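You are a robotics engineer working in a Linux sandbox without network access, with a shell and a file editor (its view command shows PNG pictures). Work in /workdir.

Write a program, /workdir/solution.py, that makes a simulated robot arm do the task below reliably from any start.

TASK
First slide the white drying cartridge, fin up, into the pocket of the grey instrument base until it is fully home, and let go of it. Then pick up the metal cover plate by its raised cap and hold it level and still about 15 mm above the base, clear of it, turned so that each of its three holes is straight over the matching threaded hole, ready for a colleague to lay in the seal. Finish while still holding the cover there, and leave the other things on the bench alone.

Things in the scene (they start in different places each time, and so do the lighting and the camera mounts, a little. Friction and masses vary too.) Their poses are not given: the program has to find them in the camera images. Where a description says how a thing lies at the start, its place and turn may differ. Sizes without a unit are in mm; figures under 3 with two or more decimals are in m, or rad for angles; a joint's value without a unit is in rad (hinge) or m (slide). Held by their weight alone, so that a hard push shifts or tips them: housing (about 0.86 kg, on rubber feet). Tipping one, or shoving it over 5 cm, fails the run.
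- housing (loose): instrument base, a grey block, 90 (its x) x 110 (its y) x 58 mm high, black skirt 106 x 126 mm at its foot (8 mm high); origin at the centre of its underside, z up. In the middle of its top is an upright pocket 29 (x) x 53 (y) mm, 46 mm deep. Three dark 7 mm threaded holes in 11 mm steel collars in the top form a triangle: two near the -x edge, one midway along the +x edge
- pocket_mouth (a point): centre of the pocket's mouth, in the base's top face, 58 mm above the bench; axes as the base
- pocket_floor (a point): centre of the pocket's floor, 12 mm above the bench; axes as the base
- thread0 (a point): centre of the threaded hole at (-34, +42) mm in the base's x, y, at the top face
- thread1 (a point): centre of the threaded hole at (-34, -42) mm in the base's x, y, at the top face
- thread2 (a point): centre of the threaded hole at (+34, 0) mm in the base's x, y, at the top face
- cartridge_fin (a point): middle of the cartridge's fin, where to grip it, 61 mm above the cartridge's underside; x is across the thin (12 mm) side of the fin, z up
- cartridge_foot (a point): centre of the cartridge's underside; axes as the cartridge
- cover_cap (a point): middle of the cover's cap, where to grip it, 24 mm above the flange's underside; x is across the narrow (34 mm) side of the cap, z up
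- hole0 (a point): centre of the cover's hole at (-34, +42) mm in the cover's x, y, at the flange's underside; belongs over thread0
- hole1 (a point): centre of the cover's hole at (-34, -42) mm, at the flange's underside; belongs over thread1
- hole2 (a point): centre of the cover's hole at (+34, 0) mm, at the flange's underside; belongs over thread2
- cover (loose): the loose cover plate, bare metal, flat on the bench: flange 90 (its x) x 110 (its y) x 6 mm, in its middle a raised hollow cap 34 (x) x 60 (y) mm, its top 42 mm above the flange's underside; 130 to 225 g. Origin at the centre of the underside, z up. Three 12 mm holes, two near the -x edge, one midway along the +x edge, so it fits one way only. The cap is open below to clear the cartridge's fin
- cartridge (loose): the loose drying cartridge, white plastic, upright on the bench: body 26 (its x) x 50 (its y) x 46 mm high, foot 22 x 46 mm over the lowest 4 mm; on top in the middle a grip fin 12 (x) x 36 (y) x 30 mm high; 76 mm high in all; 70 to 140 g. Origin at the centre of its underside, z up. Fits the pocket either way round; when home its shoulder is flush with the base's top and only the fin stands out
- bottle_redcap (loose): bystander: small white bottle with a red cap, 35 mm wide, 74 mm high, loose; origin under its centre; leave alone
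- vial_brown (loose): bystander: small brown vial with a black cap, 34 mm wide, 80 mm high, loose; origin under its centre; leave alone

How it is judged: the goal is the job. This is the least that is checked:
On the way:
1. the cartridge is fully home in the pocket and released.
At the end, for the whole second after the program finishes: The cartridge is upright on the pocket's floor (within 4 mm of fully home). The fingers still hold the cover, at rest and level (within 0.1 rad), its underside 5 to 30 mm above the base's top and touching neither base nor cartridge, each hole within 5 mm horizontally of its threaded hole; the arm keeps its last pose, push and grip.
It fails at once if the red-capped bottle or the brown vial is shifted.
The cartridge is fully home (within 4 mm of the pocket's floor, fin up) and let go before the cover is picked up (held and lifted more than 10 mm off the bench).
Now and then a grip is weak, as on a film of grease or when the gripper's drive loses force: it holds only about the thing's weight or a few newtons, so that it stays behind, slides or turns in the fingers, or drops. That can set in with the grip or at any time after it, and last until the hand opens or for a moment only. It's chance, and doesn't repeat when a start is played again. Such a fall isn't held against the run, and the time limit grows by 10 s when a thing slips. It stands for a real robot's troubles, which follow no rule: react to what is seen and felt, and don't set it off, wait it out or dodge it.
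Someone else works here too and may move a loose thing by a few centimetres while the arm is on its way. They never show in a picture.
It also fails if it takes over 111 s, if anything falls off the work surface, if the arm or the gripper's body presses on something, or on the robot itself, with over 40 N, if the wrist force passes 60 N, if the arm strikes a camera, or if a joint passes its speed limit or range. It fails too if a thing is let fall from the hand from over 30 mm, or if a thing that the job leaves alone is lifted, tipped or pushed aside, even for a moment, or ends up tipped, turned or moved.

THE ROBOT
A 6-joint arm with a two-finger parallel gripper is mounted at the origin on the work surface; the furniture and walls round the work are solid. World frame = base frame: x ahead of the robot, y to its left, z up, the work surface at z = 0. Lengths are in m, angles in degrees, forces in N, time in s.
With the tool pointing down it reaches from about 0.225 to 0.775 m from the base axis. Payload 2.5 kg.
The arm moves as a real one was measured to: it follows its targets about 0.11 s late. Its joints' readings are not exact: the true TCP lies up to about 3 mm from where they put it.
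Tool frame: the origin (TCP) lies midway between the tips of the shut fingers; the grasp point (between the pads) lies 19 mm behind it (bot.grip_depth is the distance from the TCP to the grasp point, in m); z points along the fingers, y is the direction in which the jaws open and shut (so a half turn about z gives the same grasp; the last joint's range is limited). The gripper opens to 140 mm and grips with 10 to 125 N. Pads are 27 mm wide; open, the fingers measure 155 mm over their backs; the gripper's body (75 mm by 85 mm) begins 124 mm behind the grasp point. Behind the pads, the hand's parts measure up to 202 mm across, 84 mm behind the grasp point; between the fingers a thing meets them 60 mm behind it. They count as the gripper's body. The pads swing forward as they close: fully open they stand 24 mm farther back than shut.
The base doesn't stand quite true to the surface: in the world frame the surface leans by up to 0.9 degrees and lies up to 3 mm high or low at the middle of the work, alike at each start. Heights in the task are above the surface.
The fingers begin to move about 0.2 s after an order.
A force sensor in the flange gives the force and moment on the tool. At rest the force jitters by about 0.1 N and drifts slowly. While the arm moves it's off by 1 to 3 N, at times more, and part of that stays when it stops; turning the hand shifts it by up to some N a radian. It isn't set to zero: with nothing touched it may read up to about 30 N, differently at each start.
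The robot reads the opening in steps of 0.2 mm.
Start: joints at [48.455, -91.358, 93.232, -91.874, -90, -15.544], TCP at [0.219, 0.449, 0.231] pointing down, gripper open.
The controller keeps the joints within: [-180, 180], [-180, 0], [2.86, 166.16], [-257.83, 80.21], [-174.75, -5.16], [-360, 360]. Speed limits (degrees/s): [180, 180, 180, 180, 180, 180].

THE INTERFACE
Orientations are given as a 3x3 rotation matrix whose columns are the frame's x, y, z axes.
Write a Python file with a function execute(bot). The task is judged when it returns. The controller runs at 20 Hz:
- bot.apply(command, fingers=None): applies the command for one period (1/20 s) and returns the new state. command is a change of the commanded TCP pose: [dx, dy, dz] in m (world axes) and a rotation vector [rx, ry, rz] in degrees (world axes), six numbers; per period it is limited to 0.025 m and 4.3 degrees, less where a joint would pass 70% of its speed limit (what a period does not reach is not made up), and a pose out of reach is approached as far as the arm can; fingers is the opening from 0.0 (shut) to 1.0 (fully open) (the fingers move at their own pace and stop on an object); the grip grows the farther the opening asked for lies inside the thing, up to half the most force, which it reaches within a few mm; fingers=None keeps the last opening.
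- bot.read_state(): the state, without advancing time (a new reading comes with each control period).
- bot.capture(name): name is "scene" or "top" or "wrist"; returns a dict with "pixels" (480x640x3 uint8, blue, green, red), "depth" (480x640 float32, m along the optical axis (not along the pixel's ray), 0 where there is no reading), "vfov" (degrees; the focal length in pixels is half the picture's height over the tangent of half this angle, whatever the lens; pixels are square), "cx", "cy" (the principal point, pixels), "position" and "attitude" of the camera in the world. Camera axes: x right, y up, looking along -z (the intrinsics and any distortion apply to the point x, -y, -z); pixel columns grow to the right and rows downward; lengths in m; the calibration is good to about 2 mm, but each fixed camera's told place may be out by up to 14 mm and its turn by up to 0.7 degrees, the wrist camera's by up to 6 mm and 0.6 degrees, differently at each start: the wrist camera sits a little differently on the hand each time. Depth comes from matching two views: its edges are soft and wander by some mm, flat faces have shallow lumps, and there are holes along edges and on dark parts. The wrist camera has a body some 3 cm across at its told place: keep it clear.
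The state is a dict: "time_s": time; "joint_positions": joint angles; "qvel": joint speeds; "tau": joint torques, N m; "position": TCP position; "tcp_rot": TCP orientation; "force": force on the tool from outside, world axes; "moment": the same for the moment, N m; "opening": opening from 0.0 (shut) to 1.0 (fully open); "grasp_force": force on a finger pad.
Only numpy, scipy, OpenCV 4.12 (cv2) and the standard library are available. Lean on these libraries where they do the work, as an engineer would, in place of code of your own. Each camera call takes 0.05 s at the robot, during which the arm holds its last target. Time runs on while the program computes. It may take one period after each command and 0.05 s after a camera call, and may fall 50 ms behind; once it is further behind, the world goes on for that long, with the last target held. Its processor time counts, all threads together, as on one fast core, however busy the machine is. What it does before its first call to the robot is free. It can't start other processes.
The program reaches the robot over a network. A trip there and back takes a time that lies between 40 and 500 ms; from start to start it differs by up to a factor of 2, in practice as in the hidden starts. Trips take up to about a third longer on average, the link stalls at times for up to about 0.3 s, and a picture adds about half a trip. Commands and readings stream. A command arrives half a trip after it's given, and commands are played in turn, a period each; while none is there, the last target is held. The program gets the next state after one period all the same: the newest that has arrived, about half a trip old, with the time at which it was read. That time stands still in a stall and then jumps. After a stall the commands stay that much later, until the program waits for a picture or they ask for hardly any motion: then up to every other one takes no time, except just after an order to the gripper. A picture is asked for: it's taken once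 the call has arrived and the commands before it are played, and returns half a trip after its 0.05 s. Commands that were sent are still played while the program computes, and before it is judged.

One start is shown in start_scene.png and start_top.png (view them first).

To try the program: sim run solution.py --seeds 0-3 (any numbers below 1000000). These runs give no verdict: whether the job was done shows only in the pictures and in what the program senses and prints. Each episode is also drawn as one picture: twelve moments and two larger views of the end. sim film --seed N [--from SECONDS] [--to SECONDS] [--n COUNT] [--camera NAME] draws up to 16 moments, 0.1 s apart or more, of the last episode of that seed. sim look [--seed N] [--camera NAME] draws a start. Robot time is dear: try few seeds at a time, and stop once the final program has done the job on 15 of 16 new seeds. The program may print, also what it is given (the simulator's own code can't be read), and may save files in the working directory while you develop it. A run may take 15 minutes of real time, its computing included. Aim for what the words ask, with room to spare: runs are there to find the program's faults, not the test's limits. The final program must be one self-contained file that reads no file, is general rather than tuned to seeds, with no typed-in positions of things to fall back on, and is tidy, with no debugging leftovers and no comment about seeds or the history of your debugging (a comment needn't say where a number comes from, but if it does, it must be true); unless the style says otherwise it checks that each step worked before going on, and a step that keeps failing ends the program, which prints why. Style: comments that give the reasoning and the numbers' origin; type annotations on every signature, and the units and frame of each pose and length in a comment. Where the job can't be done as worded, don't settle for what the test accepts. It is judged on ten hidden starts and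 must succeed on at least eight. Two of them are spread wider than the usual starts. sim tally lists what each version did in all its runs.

```bash
cd /workdir; ls -la; sim --help; nproc; python3 -V
```

View /workdir/start_scene.png

View /workdir/start_top.png

```text
total 996
drwxr-xr-x  3 agent agent   4096 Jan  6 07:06 .
drwxr-xr-x 23 root  root    4096 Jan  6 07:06 ..
drwxr-xr-x  2 agent agent   4096 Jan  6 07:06 pics
-rw-r--r--  1 agent agent 561041 Jan  1  1970 start_scene.png
-rw-r--r--  1 agent agent 443675 Jan  1  1970 start_top.png
usage: sim [-h] {run,look,film,tally} ...

positional arguments:
  {run,look,film,tally}

options:
  -h, --help            show this help message and exit
4
Python 3.13.15
```

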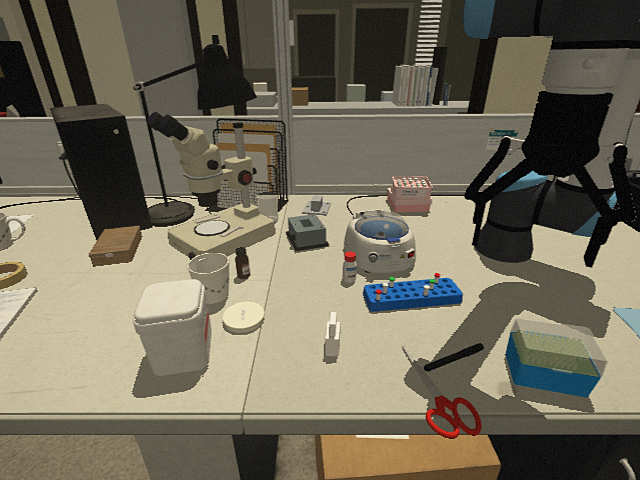

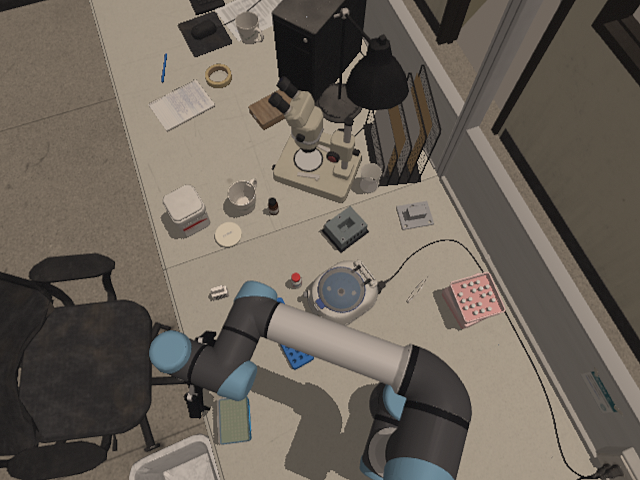

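```bash
cd /workdir; for c in run look film tally; do sim $c --help; done; ls pics; sim look --seed 1; sim look --seed 2 --camera top;  sim look --seed 1 --camera wrist; python3 -c "import cv2,scipy,numpy;print(cv2.__version__,scipy.__version__,numpy.__version__)"; python3 -c "import matplotlib"
```

```text
usage: sim run [-h] [--seeds SEEDS] [--film] program

positional arguments:
  program

options:
  -h, --help     show this help message and exit
  --seeds SEEDS
  --film
usage: sim look [-h] [--seed SEED] [--camera CAMERA]

options:
  -h, --help       show this help message and exit
  --seed SEED
  --camera CAMERA
usage: sim film [-h] [--seed SEED] [--from START] [--to STOP] [--n N]
                [--camera CAMERA]

options:
  -h, --help       show this help message and exit
  --seed SEED
  --from START
  --to STOP
  --n N
  --camera CAMERA
usage: sim tally [-h] [program]

positional arguments:
  program

options:
  -h, --help  show this help message and exit
picture: /workdir/pics/look_1.png
picture: /workdir/pics/look_2.png
picture: /workdir/pics/look_3.png
4.12.0 1.16.1 2.3.5
Traceback (most recent call last):
  File "<string>", line 1, in <module>
    import matplotlib
ModuleNotFoundError: No module named 'matplotlib'
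```

View /workdir/pics/look_1.png

View /workdir/pics/look_2.png

View /workdir/pics/look_3.png

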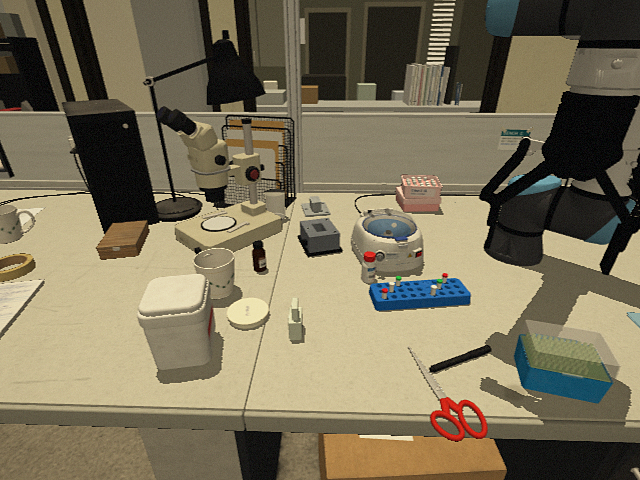

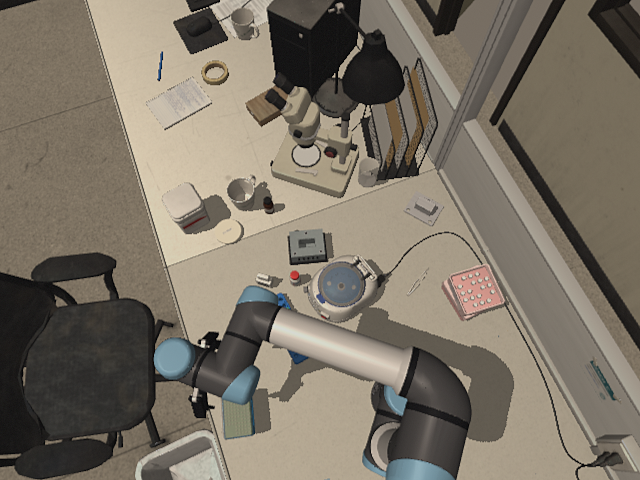

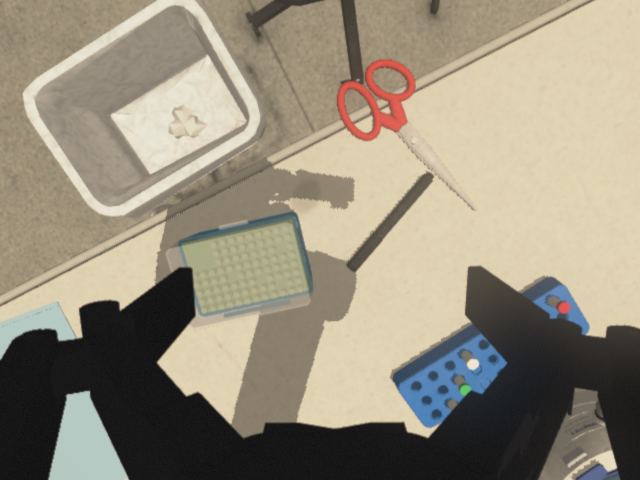

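```bash
cd /workdir; mkdir -p dev data; cat > dev/p0.py <<'E'
import pickle, numpy as np, time
def execute(bot):
    s=bot.read_state(); print(s, bot.grip_depth, [a for a in dir(bot) if not a.startswith('_')])
    d={'s':s}
    for n in ('scene','top','wrist'):
        c=bot.capture(n); d[n]=c
        print(n,{k:v for k,v in c.items() if k not in('pixels','depth')}, bot.read_state()['time_s'])
    pickle.dump(d,open('data/start_%d.pkl'%(time.time()*1000),'wb'))
E
sim run dev/p0.py --seeds 0-5; ls data
```

```text
seed 0: ran (2.62 s)
  peaks (forces smoothed over 0.04 s; joint_speed as a share of its limit): {'wrist_N': 0.02, 'joint_speed': 0.0}
  printed:
    {'time_s': 0.0, 'joint_positions': array([ 48.45435318, -91.35812043,  93.23237997, -91.87378245,
           -90.00021046, -15.5454909 ]), 'qvel': array([ 0.01918346, -0.015566  , -0.04162559, -0.02942459, -0.03718565,
            0.001564  ]), 'tau': array([-3.35153930e-01, -2.22526418e+01, -2.37084337e+01, -2.68792680e+00,
           -2.76837866e-02,  1.58337994e-02]), 'position': array([0.21919253, 0.44939845, 0.23119296]), 'tcp_rot': array([[ 4.38373593e-01,  8.98792853e-01, -2.77333993e-06],
           [ 8.98792853e-01, -4.38373593e-01, -8.66813328e-06],
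           [-9.00661524e-06,  1.30722262e-06, -1.00000000e+00]]), 'force': array([  5.10052412,   9.27740401, -15.50610979]), 'moment': array([ 0.21527421, -0.28626746, -0.09981402]), 'grasp_force': 0.0, 'opening': 0.9995571428571428} 0.0188 ['PlanningError', 'apply', 'capture', 'grip_depth', 'read_state']
    scene {'vfov': 67.73766853562316, 'cx': 317.1333101372717, 'cy': 239.43485612088162, 'position': array([0.51972529, 0.88063383, 0.51615028]), 'attitude': array([[-0.9999124 , -0.00917157,  0.00954382],
           [ 0.01272496, -0.46758262,  0.88385778],
           [-0.00364384,  0.88390179,  0.46765837]])} 0.325
    top {'vfov': 52.58734098661055, 'cx': 316.7014640794042, 'cy': 242.89254962501414, 'position': array([0.02444512, 0.25574397, 1.51423567]), 'attitude': array([[-0.351458  ,  0.87304313, -0.33804285],
           [-0.93619728, -0.32641315,  0.13034225],
           [ 0.00345278,  0.36228462,  0.93206112]])} 0.75
    wrist {'vfov': 61.3750608391523, 'cx': 327.2886965814764, 'cy': 237.87912430546518, 'position': array([0.24384407, 0.51070098, 0.4563464 ]), 'attitude': array([[ 0.89837772,  0.43083775,  0.0854184 ],
           [-0.43922033,  0.88045533,  0.17856066],
           [ 0.00172359, -0.19793242,  0.98021415]])} 1.175
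seed 1: ran (2.26 s)
  peaks (forces smoothed over 0.04 s; joint_speed as a share of its limit): {'wrist_N': 0.02, 'joint_speed': 0.0}
  printed:
    {'time_s': 0.0, 'joint_positions': array([ 48.45504073, -91.35812043,  93.23169242, -91.87378245,
           -90.00021046, -15.5441158 ]), 'qvel': array([-0.01432858,  0.00805766, -0.03447805, -0.01127239,  0.05606791,
            0.0438485 ]), 'tau': array([-3.26547591e-01, -2.23046843e+01, -2.36887911e+01, -2.68203293e+00,
            1.61722055e-02,  3.69169781e-02]), 'position': array([0.21918998, 0.44940428, 0.23119886]), 'tcp_rot': array([[ 4.38384378e-01,  8.98787593e-01,  5.18525457e-06],
           [ 8.98787593e-01, -4.38384378e-01,  3.13059927e-07],
           [ 2.55450898e-06,  4.52320189e-06, -1.00000000e+00]]), 'force': array([ 1.23629277, -9.21931057, -4.00857503]), 'moment': array([-0.09011524,  0.04337886, -0.11772105]), 'grasp_force': 0.0, 'opening': 0.9995571428571428} 0.0188 ['PlanningError', 'apply', 'capture', 'grip_depth', 'read_state']
    scene {'vfov': 67.73766853562316, 'cx': 317.1333101372717, 'cy': 239.43485612088162, 'position': array([0.53929239, 0.90137605, 0.51099124]), 'attitude': array([[-0.99934361,  0.0242363 , -0.02692474],
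           [-0.03525061, -0.4792536 ,  0.87696829],
           [ 0.00835068,  0.87734178,  0.47979337]])} 0.2333
    top {'vfov': 52.58734098661055, 'cx': 316.7014640794042, 'cy': 242.89254962501414, 'position': array([0.01418919, 0.24811705, 1.50349919]), 'attitude': array([[-0.40090483,  0.85818767, -0.3206076 ],
           [-0.91603539, -0.38026649,  0.12757961],
           [-0.01242908,  0.34483519,  0.93858095]])} 0.55
    wrist {'vfov': 61.3750608391523, 'cx': 327.2886965814764, 'cy': 237.87912430546518, 'position': array([0.24385048, 0.51069716, 0.45634341]), 'attitude': array([[ 0.89837778,  0.43083761,  0.08541846],
           [-0.43922021,  0.88045534,  0.17856089],
           [ 0.00172361, -0.19793265,  0.98021411]])} 0.8667
seed 2: ran (2.16 s)
  peaks (forces smoothed over 0.04 s; joint_speed as a share of its limit): {'wrist_N': 0.02, 'joint_speed': 0.0}
  printed:
    {'time_s': 0.0, 'joint_positions': array([ 48.45572828, -91.35812043,  93.23237997, -91.87378245,
           -90.00021046, -15.54342825]), 'qvel': array([-0.02037186, -0.02219906,  0.03772189,  0.00822942,  0.03258624,
           -0.03406975]), 'tau': array([ -0.33501136, -22.33966786, -23.70998468,  -2.68871798,
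            -0.02408262,  -0.02862928]), 'position': array([0.21918175, 0.44940371, 0.23119296]), 'tcp_rot': array([[ 4.38384378e-01,  8.98787593e-01, -2.77313189e-06],
           [ 8.98787593e-01, -4.38384378e-01, -8.66819984e-06],
           [-9.00656817e-06,  1.30754686e-06, -1.00000000e+00]]), 'force': array([ -0.38605387,  -3.20490441, -13.40669277]), 'moment': array([ 0.1351313 ,  0.1718892 , -0.04409813]), 'grasp_force': 0.0, 'opening': 0.9995571428571428} 0.0188 ['PlanningError', 'apply', 'capture', 'grip_depth', 'read_state']
    scene {'vfov': 67.73766853562316, 'cx': 317.1333101372717, 'cy': 239.43485612088162, 'position': array([0.51250595, 0.88677677, 0.51692805]), 'attitude': array([[-0.99953397,  0.02711843, -0.01401538],
           [-0.02536729, -0.48249767,  0.87552984],
           [ 0.0169806 ,  0.87547735,  0.48296073]])} 0.2
    top {'vfov': 52.58734098661055, 'cx': 316.7014640794042, 'cy': 242.89254962501414, 'position': array([0.00795803, 0.23661306, 1.54134255]), 'attitude': array([[-0.37338615,  0.86427831, -0.33705457],
           [-0.92756279, -0.3535027 ,  0.12109131],
           [-0.01449311,  0.35785309,  0.93366542]])} 0.4917
    wrist {'vfov': 61.3750608391523, 'cx': 327.2886965814764, 'cy': 237.87912430546518, 'position': array([0.24385753, 0.51070242, 0.45633831]), 'attitude': array([[ 0.8983778 ,  0.43083759,  0.08541832],
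           [-0.43922016,  0.88045541,  0.17856071],
           [ 0.00172365, -0.19793243,  0.98021415]])} 0.7833
seed 3: ran (2.36 s)
  peaks (forces smoothed over 0.04 s; joint_speed as a share of its limit): {'wrist_N': 0.02, 'joint_speed': 0.0}
  printed:
    {'time_s': 0.0, 'joint_positions': array([ 48.45504073, -91.35812043,  93.23169242, -91.87378245,
           -89.99952291, -15.5441158 ]), 'qvel': array([-0.02835268,  0.0237281 ,  0.01220814,  0.01787611, -0.00635137,
           -0.02268936]), 'tau': array([-3.68228327e-01, -2.23984437e+01, -2.37189257e+01, -2.64419271e+00,
           -5.35459838e-03, -5.73254855e-03]), 'position': array([0.21918689, 0.44940702, 0.23119886]), 'tcp_rot': array([[ 4.38384378e-01,  8.98787593e-01, -3.79597192e-06],
           [ 8.98787593e-01, -4.38384378e-01,  8.27155041e-06],
           [ 5.77027209e-06, -7.03789095e-06, -1.00000000e+00]]), 'force': array([4.49296391, 0.2386376 , 0.92098463]), 'moment': array([ 0.00416499, -0.06143839, -0.02410866]), 'grasp_force': 0.0, 'opening': 0.9995571428571428} 0.0188 ['PlanningError', 'apply', 'capture', 'grip_depth', 'read_state']
    scene {'vfov': 67.73766853562316, 'cx': 317.1333101372717, 'cy': 239.43485612088162, 'position': array([0.5247233 , 0.90024019, 0.52167002]), 'attitude': array([[-0.99917166,  0.03924353, -0.01076791],
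           [-0.0278881 , -0.46763782,  0.88348012],
           [ 0.02963539,  0.88304859,  0.46834488]])} 0.25
    top {'vfov': 52.58734098661055, 'cx': 316.7014640794042, 'cy': 242.89254962501414, 'position': array([0.0221897 , 0.23671284, 1.53438955]), 'attitude': array([[-0.35480382,  0.87631164, -0.32587137],
           [-0.93492851, -0.33076528,  0.12846402],
           [ 0.00478759,  0.35024596,  0.93664553]])} 0.5917
    wrist {'vfov': 61.3750608391523, 'cx': 327.2886965814764, 'cy': 237.87912430546518, 'position': array([0.24384692, 0.51070008, 0.45634486]), 'attitude': array([[ 0.89837772,  0.43083773,  0.08541847],
           [-0.43922032,  0.8804553 ,  0.17856085],
           [ 0.0017236 , -0.19793262,  0.98021411]])} 0.9667
seed 4: ran (2.74 s)
  peaks (forces smoothed over 0.04 s; joint_speed as a share of its limit): {'wrist_N': 0.02, 'joint_speed': 0.0}
  printed:
    {'time_s': 0.0, 'joint_positions': array([ 48.45504073, -91.35812043,  93.23169242, -91.8730949 ,
           -90.00021046, -15.5441158 ]), 'qvel': array([-0.01034641,  0.01099049, -0.00687944, -0.03088701, -0.01914508,
            0.01309158]), 'tau': array([-3.41932682e-01, -2.23704609e+01, -2.37191035e+01, -2.67297949e+00,
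           -5.95754935e-02, -2.17589546e-02]), 'position': array([0.21918724, 0.44940119, 0.23119766]), 'tcp_rot': array([[ 4.38384378e-01,  8.98787593e-01, -2.77323591e-06],
           [ 8.98787593e-01, -4.38384378e-01, -8.66816656e-06],
           [-9.00658386e-06,  1.30743878e-06, -1.00000000e+00]]), 'force': array([-11.47309637,  -1.19310543,  -3.33621114]), 'moment': array([ 0.00255057,  0.35351505, -0.12531163]), 'grasp_force': 0.0, 'opening': 0.9995571428571428} 0.0188 ['PlanningError', 'apply', 'capture', 'grip_depth', 'read_state']
    scene {'vfov': 67.73766853562316, 'cx': 317.1333101372717, 'cy': 239.43485612088162, 'position': array([0.53059063, 0.90855073, 0.53994709]), 'attitude': array([[-0.99922568,  0.03586503, -0.01617842],
           [-0.03145085, -0.48102177,  0.87614434],
           [ 0.02364077,  0.87597475,  0.48177729]])} 0.3417
    top {'vfov': 52.58734098661055, 'cx': 316.7014640794042, 'cy': 242.89254962501414, 'position': array([0.01793121, 0.24519041, 1.49654004]), 'attitude': array([[-0.392602  ,  0.85517388, -0.33843951],
           [-0.91966608, -0.3685701 ,  0.13553742],
           [-0.00883063,  0.3644636 ,  0.93117576]])} 0.8
    wrist {'vfov': 61.3750608391523, 'cx': 327.2886965814764, 'cy': 237.87912430546518, 'position': array([0.24385153, 0.51069449, 0.45634343]), 'attitude': array([[ 0.89837774,  0.4308377 ,  0.08541845],
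           [-0.43922029,  0.88045534,  0.17856072],
           [ 0.00172356, -0.19793249,  0.98021414]])} 1.3
seed 5: ran (2.23 s)
  peaks (forces smoothed over 0.04 s; joint_speed as a share of its limit): {'wrist_N': 0.02, 'joint_speed': 0.0}
  printed:
    {'time_s': 0.0, 'joint_positions': array([ 48.45504073, -91.35812043,  93.23169242, -91.87447   ,
           -90.00021046, -15.54480335]), 'qvel': array([ 0.00811837,  0.05065975, -0.01672145, -0.05250875,  0.01815789,
            0.00080205]), 'tau': array([-3.38007034e-01, -2.24431995e+01, -2.37588549e+01, -2.65468727e+00,
           -7.02273676e-02,  1.84357652e-02]), 'position': array([0.21919272, 0.44940737, 0.23120006]), 'tcp_rot': array([[ 4.38373593e-01,  8.98792853e-01,  1.31437451e-05],
           [ 8.98792853e-01, -4.38373593e-01,  9.29428642e-06],
           [ 1.41155089e-05,  7.73913439e-06, -1.00000000e+00]]), 'force': array([  1.90424363, -10.83249738,  -2.19717323]), 'moment': array([-0.65806687, -0.20798081,  0.44817001]), 'grasp_force': 0.0, 'opening': 0.9995571428571428} 0.0188 ['PlanningError', 'apply', 'capture', 'grip_depth', 'read_state']
    scene {'vfov': 67.73766853562316, 'cx': 317.1333101372717, 'cy': 239.43485612088162, 'position': array([0.53041922, 0.91335903, 0.51408486]), 'attitude': array([[-0.99898206,  0.02308492, -0.03875486],
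           [-0.04496695, -0.44141127,  0.89617747],
           [ 0.00358135,  0.8970079 ,  0.442     ]])} 0.225
    top {'vfov': 52.58734098661055, 'cx': 316.7014640794042, 'cy': 242.89254962501414, 'position': array([-0.00472066,  0.24379349,  1.52918573]), 'attitude': array([[-0.36868156,  0.86347088, -0.3442266 ],
           [-0.9295437 , -0.34435268,  0.1317943 ],
           [-0.00473481,  0.36856379,  0.9295904 ]])} 0.525
    wrist {'vfov': 61.3750608391523, 'cx': 327.2886965814764, 'cy': 237.87912430546518, 'position': array([0.2438531 , 0.51070478, 0.45634043]), 'attitude': array([[ 0.89837774,  0.43083772,  0.08541834],
           [-0.43922029,  0.88045534,  0.17856072],
           [ 0.00172366, -0.19793244,  0.98021415]])} 0.8417
6 run
start_1799219259220.pkl
start_1799219259350.pkl
start_1799219260551.pkl
start_1799219261130.pkl
start_1799219266211.pkl
start_1799219267206.pkl
```

```bash
cd /workdir; cat > dev/u.py <<'E'
import pickle,glob,numpy as np,cv2
def cloud(c):
    f=240/np.tan(np.radians(c['vfov'])/2); v,u=np.mgrid[:480,:640]; d=c['depth']
    P=np.stack([(u-c['cx'])/f*d,-(v-c['cy'])/f*d,-d],-1)
    return P@c['attitude'].T+c['position'], d>0
def hmap(c,x0=0.1,x1=1.0,y0=-0.55,y1=0.55,r=0.002,zmax=.15,z0=-.02):
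    P,m=cloud(c); p=P[m]; col=c['pixels'][m]; o=np.argsort(p[:,2]); p=p[o]; col=col[o]
    H,W=int((x1-x0)/r),int((y1-y0)/r)
    i=((x1-p[:,0])/r).astype(int); j=((y1-p[:,1])/r).astype(int); k=(i>=0)&(i<H)&(j>=0)&(j<W)
    Z=np.full((H,W),-1.);C=np.zeros((H,W,3),np.uint8); Z[i[k],j[k]]=p[k,2]; C[i[k],j[k]]=col[k]
    Zi=cv2.applyColorMap(np.clip((Z-z0)/(zmax-z0)*255,0,255).astype(np.uint8),cv2.COLORMAP_TURBO); Zi[Z<-.5]=0
    for x in np.arange(np.ceil(x0*10)/10,x1,.1): 
        cv2.putText(Zi,'%.1f'%x,(0,int((x1-x)/r)),0,.4,(255,255,255)); Zi[min(H-1,int((x1-x)/r)),::4]=255
    for y in np.arange(np.ceil(y0*10)/10,y1,.1): 
        cv2.putText(Zi,'%.1f'%y,(int((y1-y)/r),10),0,.4,(255,255,255)); Zi[::4,min(W-1,int((y1-y)/r))]=255
    return Zi,C
E
cd dev; python3 -c "
from u import *
fs=sorted(glob.glob('../data/start*'))
d=pickle.load(open(fs[0],'rb'))
a=np.hstack(hmap(d['top'],r=.003));b=np.hstack(hmap(d['scene'],r=.003))
cv2.imwrite('../pics/a.png',cv2.resize(np.vstack([a,b]),None,fx=2,fy=2,interpolation=0))
w=d['wrist'];s=d['s'];print(s['tcp_rot'].T@(w['position']-s['position']),s['tcp_rot'].T@w['attitude'])
ims=[cv2.resize(pickle.load(open(f,'rb'))['top']['pixels'][150:350,170:490],None,fx=2,fy=2) for f in fs]
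cv2.imwrite('../pics/b.png',np.vstack([np.hstack(ims[i:i+2]) for i in (0,2,4)]))
"
```

View /workdir/pics/a.png

View /workdir/pics/b.png

```text
[ 0.06590998 -0.00469382 -0.22514595] [[-9.30852973e-04  9.80216648e-01  1.97925379e-01]
 [ 9.99998084e-01  1.25333006e-03 -1.50402035e-03]
 [-1.72233162e-03  1.97923599e-01 -9.80215937e-01]]
```

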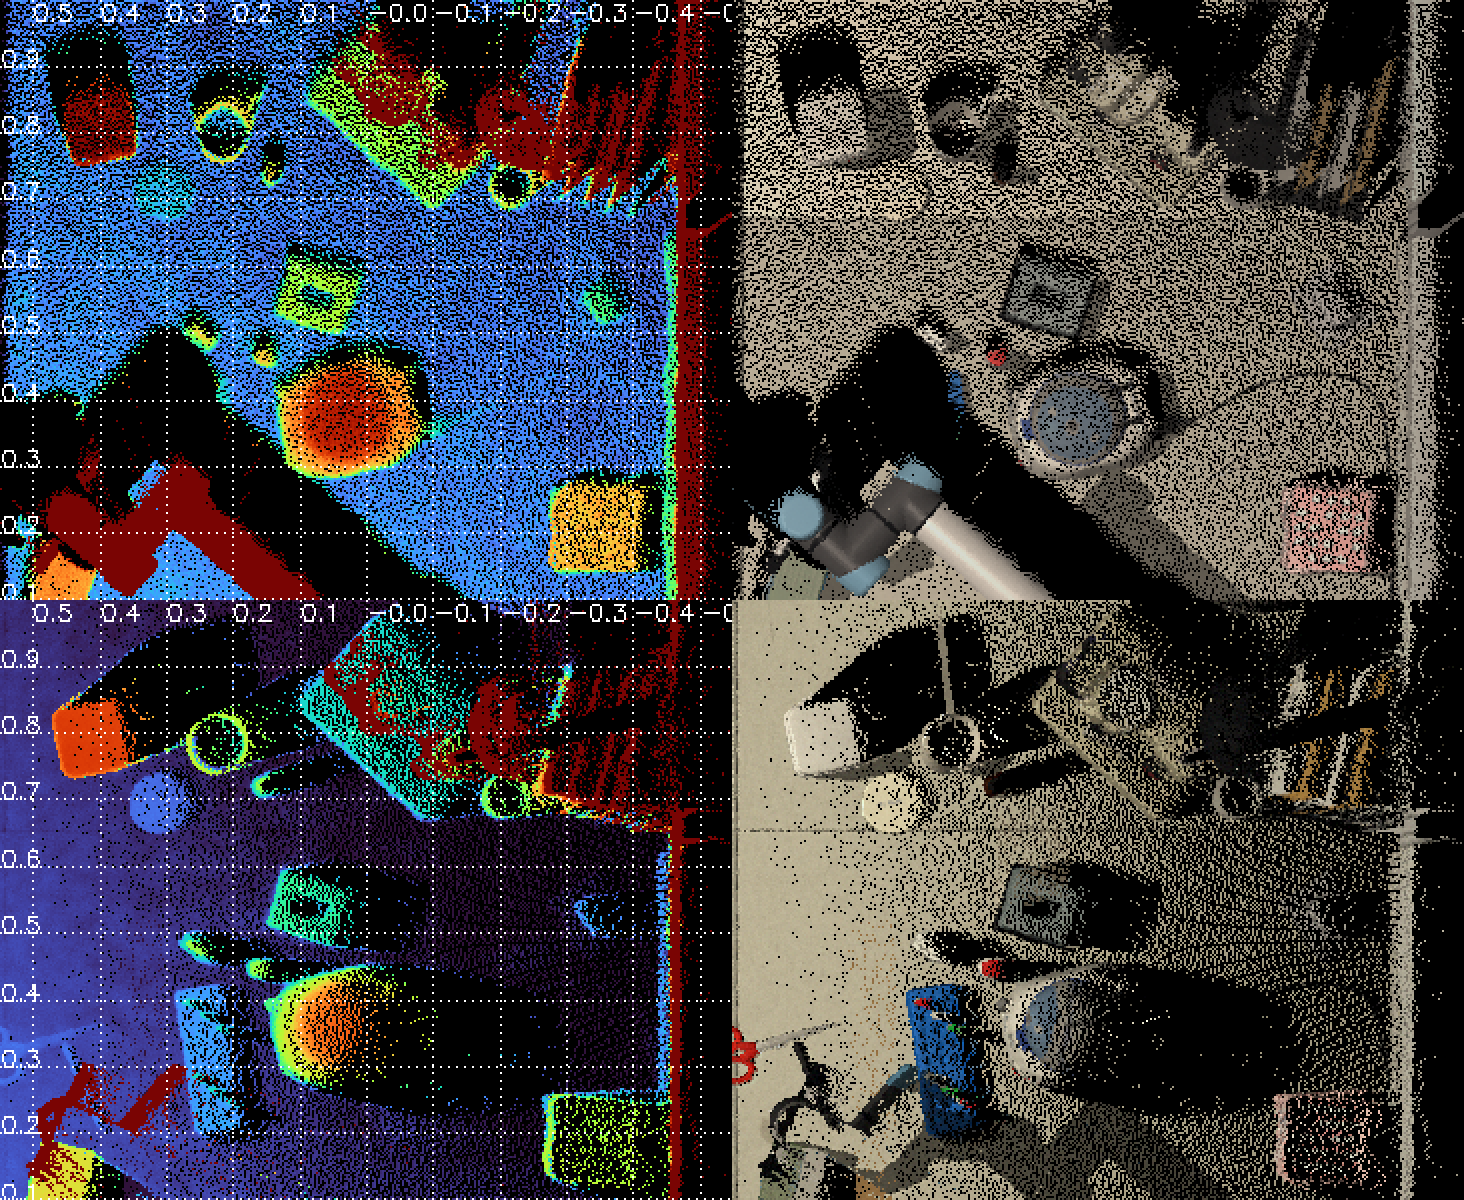

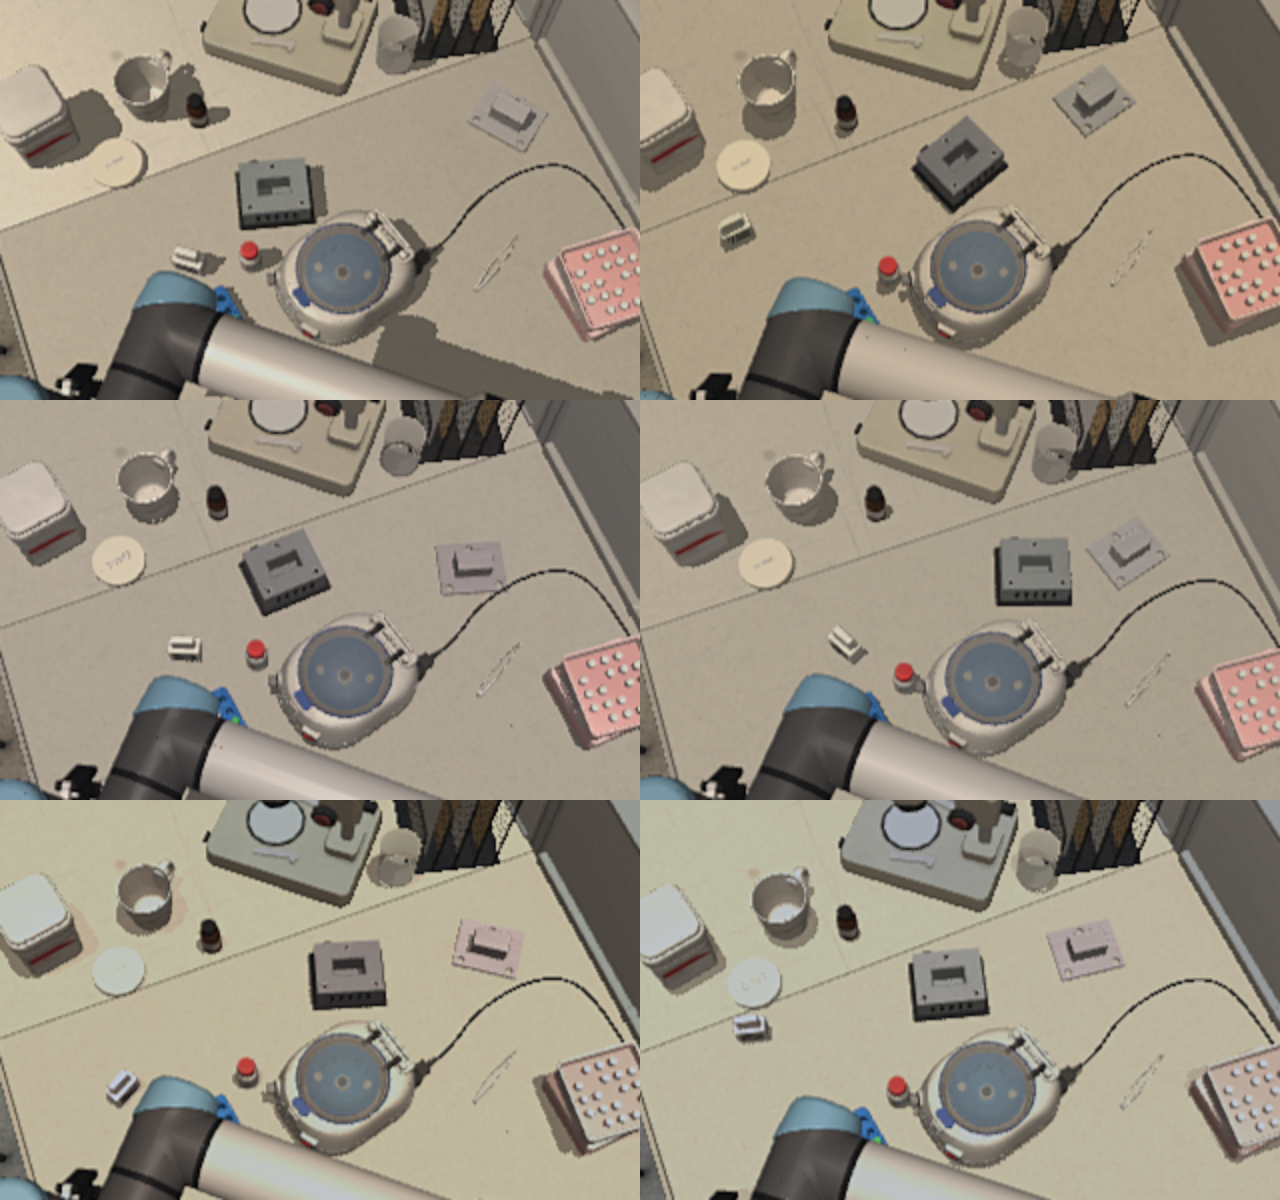

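```bash
cd /workdir/dev; python3 -c "
from u import *
fs=sorted(glob.glob('../data/start*'))
d=pickle.load(open(fs[0],'rb'))
a=hmap(d['top'],x0=-.1,y0=-.7,y1=.7,r=.004,zmax=.7)[0];b=hmap(d['scene'],x0=-.1,y0=-.7,y1=.7,r=.004,zmax=.7)[0]
cv2.imwrite('../pics/a.png',cv2.resize(np.hstack([a,b]),None,fx=2,fy=2,interpolation=0))
for n in('top','scene'):
  P,m=cloud(d[n]);p=P[m]
  for x in np.arange(.2,.9,.1):
    q=p[(abs(p[:,0]-x)<.05)&(p[:,1]<-.4)&(p[:,1]>-.55)&(p[:,2]>.1)]
    if len(q):print(n,round(x,1),np.percentile(q[:,1],[2,50,98]).round(3),q[:,2].max().round(3))
  q=p[(p[:,2]>.2)&(p[:,0]>.55)&(p[:,1]>-.42)&(p[:,1]<.5)]
  print(q[np.argsort(q[:,0])[[5,20,100]]])
"
```

View /workdir/pics/a.png

```text
top 0.2 [-0.509 -0.47  -0.464] 0.32
top 0.3 [-0.506 -0.472 -0.464] 0.319
top 0.4 [-0.507 -0.472 -0.464] 0.318
top 0.5 [-0.507 -0.473 -0.466] 0.319
top 0.6 [-0.507 -0.474 -0.467] 0.743
top 0.7 [-0.519 -0.474 -0.46 ] 0.744
top 0.8 [-0.509 -0.47  -0.402] 0.643
[[ 0.70091222 -0.37363848  0.20965404]
 [ 0.70692075 -0.37785918  0.23792787]
 [ 0.72219773 -0.35713149  0.23971658]]
scene 0.2 [-0.472 -0.464 -0.457] 0.284
scene 0.3 [-0.471 -0.463 -0.457] 0.283
scene 0.4 [-0.472 -0.463 -0.456] 0.279
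scene 0.5 [-0.471 -0.463 -0.457] 0.279
scene 0.6 [-0.491 -0.464 -0.457] 0.634
scene 0.7 [-0.488 -0.465 -0.407] 0.633
scene 0.8 [-0.506 -0.445 -0.401] 0.387
[[ 0.65466233 -0.40409332  0.22921155]
 [ 0.65829306 -0.41239914  0.25856132]
 [ 0.68910322 -0.36199063  0.21037346]]
```

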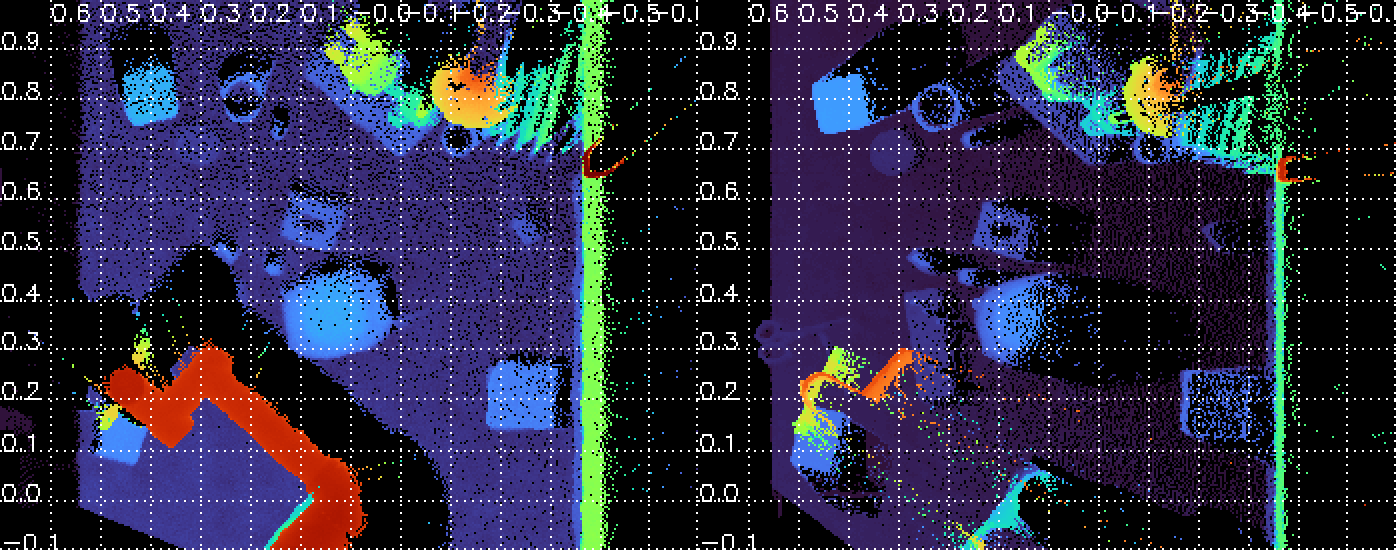

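```bash
cd /workdir; cat > dev/p1.py <<'E'
import pickle, numpy as np, time
from scipy.spatial.transform import Rotation as Rot
def down(y):
    c,s=np.cos(np.radians(y)),np.sin(np.radians(y)); return np.array([[c,s,0],[s,-c,0],[0,0,-1.]])
def execute(bot):
    s=bot.read_state(); cur=[s['position'].copy(),s['tcp_rot'].copy()]; log=[]; caps=[]
    tag=int(abs(s['force'][0])*1000)
    def move(p,y,f=None):
        d=np.array(p)-cur[0]; r=Rot.from_matrix(down(y)@cur[1].T).as_rotvec(degrees=True)
        n=int(max(np.linalg.norm(d)/.015,np.linalg.norm(r)/3.5)*1.6)+8
        t=np.linspace(0,1,n+1); u=np.diff((1-np.cos(np.pi*t))/2)
        for k in u:
            log.append(bot.apply(np.r_[d*k,r*k],f))
        cur[0]=np.array(p);cur[1]=down(y)
        for i in range(14): log.append(bot.apply(np.zeros(6)))
        print(np.round([(l['position']-p)@d/np.linalg.norm(d+1e-9)*1000 for l in log[-14:]],1), log[-1]['force'].round(1), log[-1]['joint_positions'].round(0))
    def cap(n='wrist'):
        c=bot.capture(n); c['s']=bot.read_state(); c['name']=n; caps.append(c)
    cap('top');cap('scene')
    move([.5,.3,.2],0,.45);cap()
    move([.52,.28,.12],0);cap()
    move([.52,.05,.2],0);cap()
    move([.55,.03,.16],0);cap()
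    move([.55,.03,.16],-90,0.);cap()
    move([.55,.03,.16],90,.25);cap();cap('top');cap('scene')
    move([.52,-.22,.16],-60,.45);cap()
    move([.53,-.26,.09],-90);cap()
    pickle.dump((caps,log),open('data/sv_%d.pkl'%tag,'wb')); print(tag)
E
sim run dev/p1.py --seeds 0-2
```

```text
seed 0: ran (29.47 s)
  peaks (forces smoothed over 0.04 s; joint_speed as a share of its limit): {'wrist_N': 0.75, 'joint_speed': 0.35}
  printed:
    [-20.6 -15.2 -10.7  -6.9  -4.5  -2.   -1.   -0.5  -0.1  -0.   -0.    0.
       0.   -0. ] [ 12.2   2.3 -15.3] [ 18. -80.  85. -95. -90.  18.]
    [-29.2 -21.1 -15.  -10.5  -5.6  -2.7  -1.1  -0.4  -0.1  -0.   -0.   -0.
      -0.   -0. ] [ 12.9   2.3 -16. ] [  15.  -76.   93. -107.  -90.   15.]
    [-23.9 -17.5 -12.2  -8.5  -5.5  -3.   -1.3  -0.4  -0.1  -0.   -0.   -0.
       0.   -0. ] [ 13.    2.4 -15.7] [ -9. -88.  94. -96. -90.  -9.]
    [-27.4 -22.3 -16.3 -11.2  -6.3  -3.3  -1.4  -0.5  -0.2  -0.1  -0.   -0.
      -0.   -0. ] [ 12.4   1.8 -14.9] [ -11.  -83.   95. -102.  -90.  -11.]
    [0. 0. 0. 0. 0. 0. 0. 0. 0. 0. 0. 0. 0. 0.] [  4.6 -10.1 -15.5] [ -11.  -83.   95. -102.  -90.   79.]
    [0. 0. 0. 0. 0. 0. 0. 0. 0. 0. 0. 0. 0. 0.] [  0.6   9.2 -15.7] [ -11.  -83.   95. -102.  -90. -101.]
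    [-10.9  -8.9  -7.1  -5.8  -4.4  -2.9  -2.1  -1.5  -0.7  -0.4  -0.1  -0.
      -0.   -0. ] [ 10.2  -7.1 -16.3] [ -37.  -81.   93. -102.  -90.   23.]
    [-18.6 -17.7 -17.7 -17.7 -17.7  -1.6  -0.9  -0.6  -0.5  -0.3  -0.1  -0.1
      -0.   -0. ] [  6.1 -10.  -15.1] [ -39.  -75.   96. -111.  -90.   51.]
    5100
seed 1: ran (27.97 s)
  peaks (forces smoothed over 0.04 s; joint_speed as a share of its limit): {'wrist_N': 0.71, 'joint_speed': 0.35}
  printed:
    [-11.3  -8.1  -4.5  -2.6  -1.5  -0.4  -0.2  -0.1  -0.   -0.   -0.   -0.
      -0.   -0. ] [-6.3 -9.7 -3.5] [ 18. -80.  85. -95. -90.  18.]
    [-18.  -12.2  -8.2  -4.   -1.5  -0.5  -0.2  -0.1  -0.   -0.   -0.   -0.
       0.    0. ] [-5.7 -9.5 -3. ] [  15.  -76.   93. -107.  -90.   15.]
    [-14.7  -9.9  -5.5  -2.8  -1.2  -0.7  -0.2  -0.1  -0.    0.   -0.    0.
       0.   -0. ] [-5.7 -8.9 -3.8] [ -9. -88.  94. -96. -90.  -9.]
    [-18.1 -12.6  -7.9  -4.3  -2.   -0.8  -0.3  -0.1  -0.   -0.   -0.    0.
      -0.   -0. ] [-5.9 -9.1 -3.5] [ -11.  -83.   95. -102.  -90.  -11.]
    [0. 0. 0. 0. 0. 0. 0. 0. 0. 0. 0. 0. 0. 0.] [-9.3  0.3 -3.1] [ -11.  -83.   95. -102.  -90.   79.]
    [0. 0. 0. 0. 0. 0. 0. 0. 0. 0. 0. 0. 0. 0.] [ 3.5 -7.2 -3.4] [ -11.  -83.   95. -102.  -90. -101.]
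    [-2.8 -1.8 -1.2 -0.6 -0.3 -0.1 -0.  -0.  -0.   0.   0.  -0.  -0.  -0. ] [-8.9 -3.7 -3.9] [ -37.  -81.   93. -102.  -90.   23.]
    [-11.   -7.9  -5.3  -2.6  -1.   -0.4  -0.1  -0.   -0.    0.    0.    0.
      -0.   -0. ] [-8.4 -0.1 -4.1] [ -39.  -75.   96. -111.  -90.   51.]
    1236
seed 2: ran (27.59 s)
  peaks (forces smoothed over 0.04 s; joint_speed as a share of its limit): {'wrist_N': 0.71, 'joint_speed': 0.35}; upsets: ['cartridge was moved 19 mm at 4.1 s']
  printed:
    [-9.3 -5.9 -3.6 -1.5 -0.7 -0.2 -0.1 -0.   0.  -0.   0.   0.   0.   0. ] [ -2.7  -4.7 -13.9] [ 18. -80.  85. -95. -90.  18.]
    [-14.1  -9.   -5.6  -2.4  -0.9  -0.4  -0.1  -0.   -0.   -0.   -0.   -0.
       0.    0. ] [ -2.   -5.  -13.4] [  15.  -76.   93. -107.  -90.   15.]
    [-12.2  -7.8  -4.   -1.9  -0.8  -0.3  -0.1  -0.   -0.   -0.    0.    0.
      -0.    0. ] [ -2.5  -4.1 -13.7] [ -9. -88.  94. -96. -90.  -9.]
    [-14.5  -9.4  -5.4  -2.3  -0.9  -0.3  -0.1  -0.   -0.   -0.    0.    0.
       0.    0. ] [ -2.8  -4.9 -13.4] [ -11.  -83.   95. -102.  -90.  -11.]
    [0. 0. 0. 0. 0. 0. 0. 0. 0. 0. 0. 0. 0. 0.] [ -5.   -2.4 -12.9] [ -11.  -83.   95. -102.  -90.   79.]
    [0. 0. 0. 0. 0. 0. 0. 0. 0. 0. 0. 0. 0. 0.] [  0.   -2.3 -12.7] [ -11.  -83.   95. -102.  -90. -101.]
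    [-2.3 -1.4 -0.8 -0.4 -0.2 -0.1 -0.   0.  -0.  -0.  -0.  -0.  -0.  -0. ] [ -5.2  -3.8 -13.2] [ -37.  -81.   93. -102.  -90.   23.]
    [-10.3  -6.8  -4.   -2.   -0.8  -0.3  -0.1  -0.   -0.   -0.    0.   -0.
      -0.   -0. ] [ -5.3  -2.2 -12.7] [ -39.  -75.   96. -111.  -90.   51.]
    386
seed 0 drawn, picture: /workdir/pics/film_9_0.png
seed 1 drawn, picture: /workdir/pics/film_9_1.png
seed 2 drawn, picture: /workdir/pics/film_9_2.png
3 run
```

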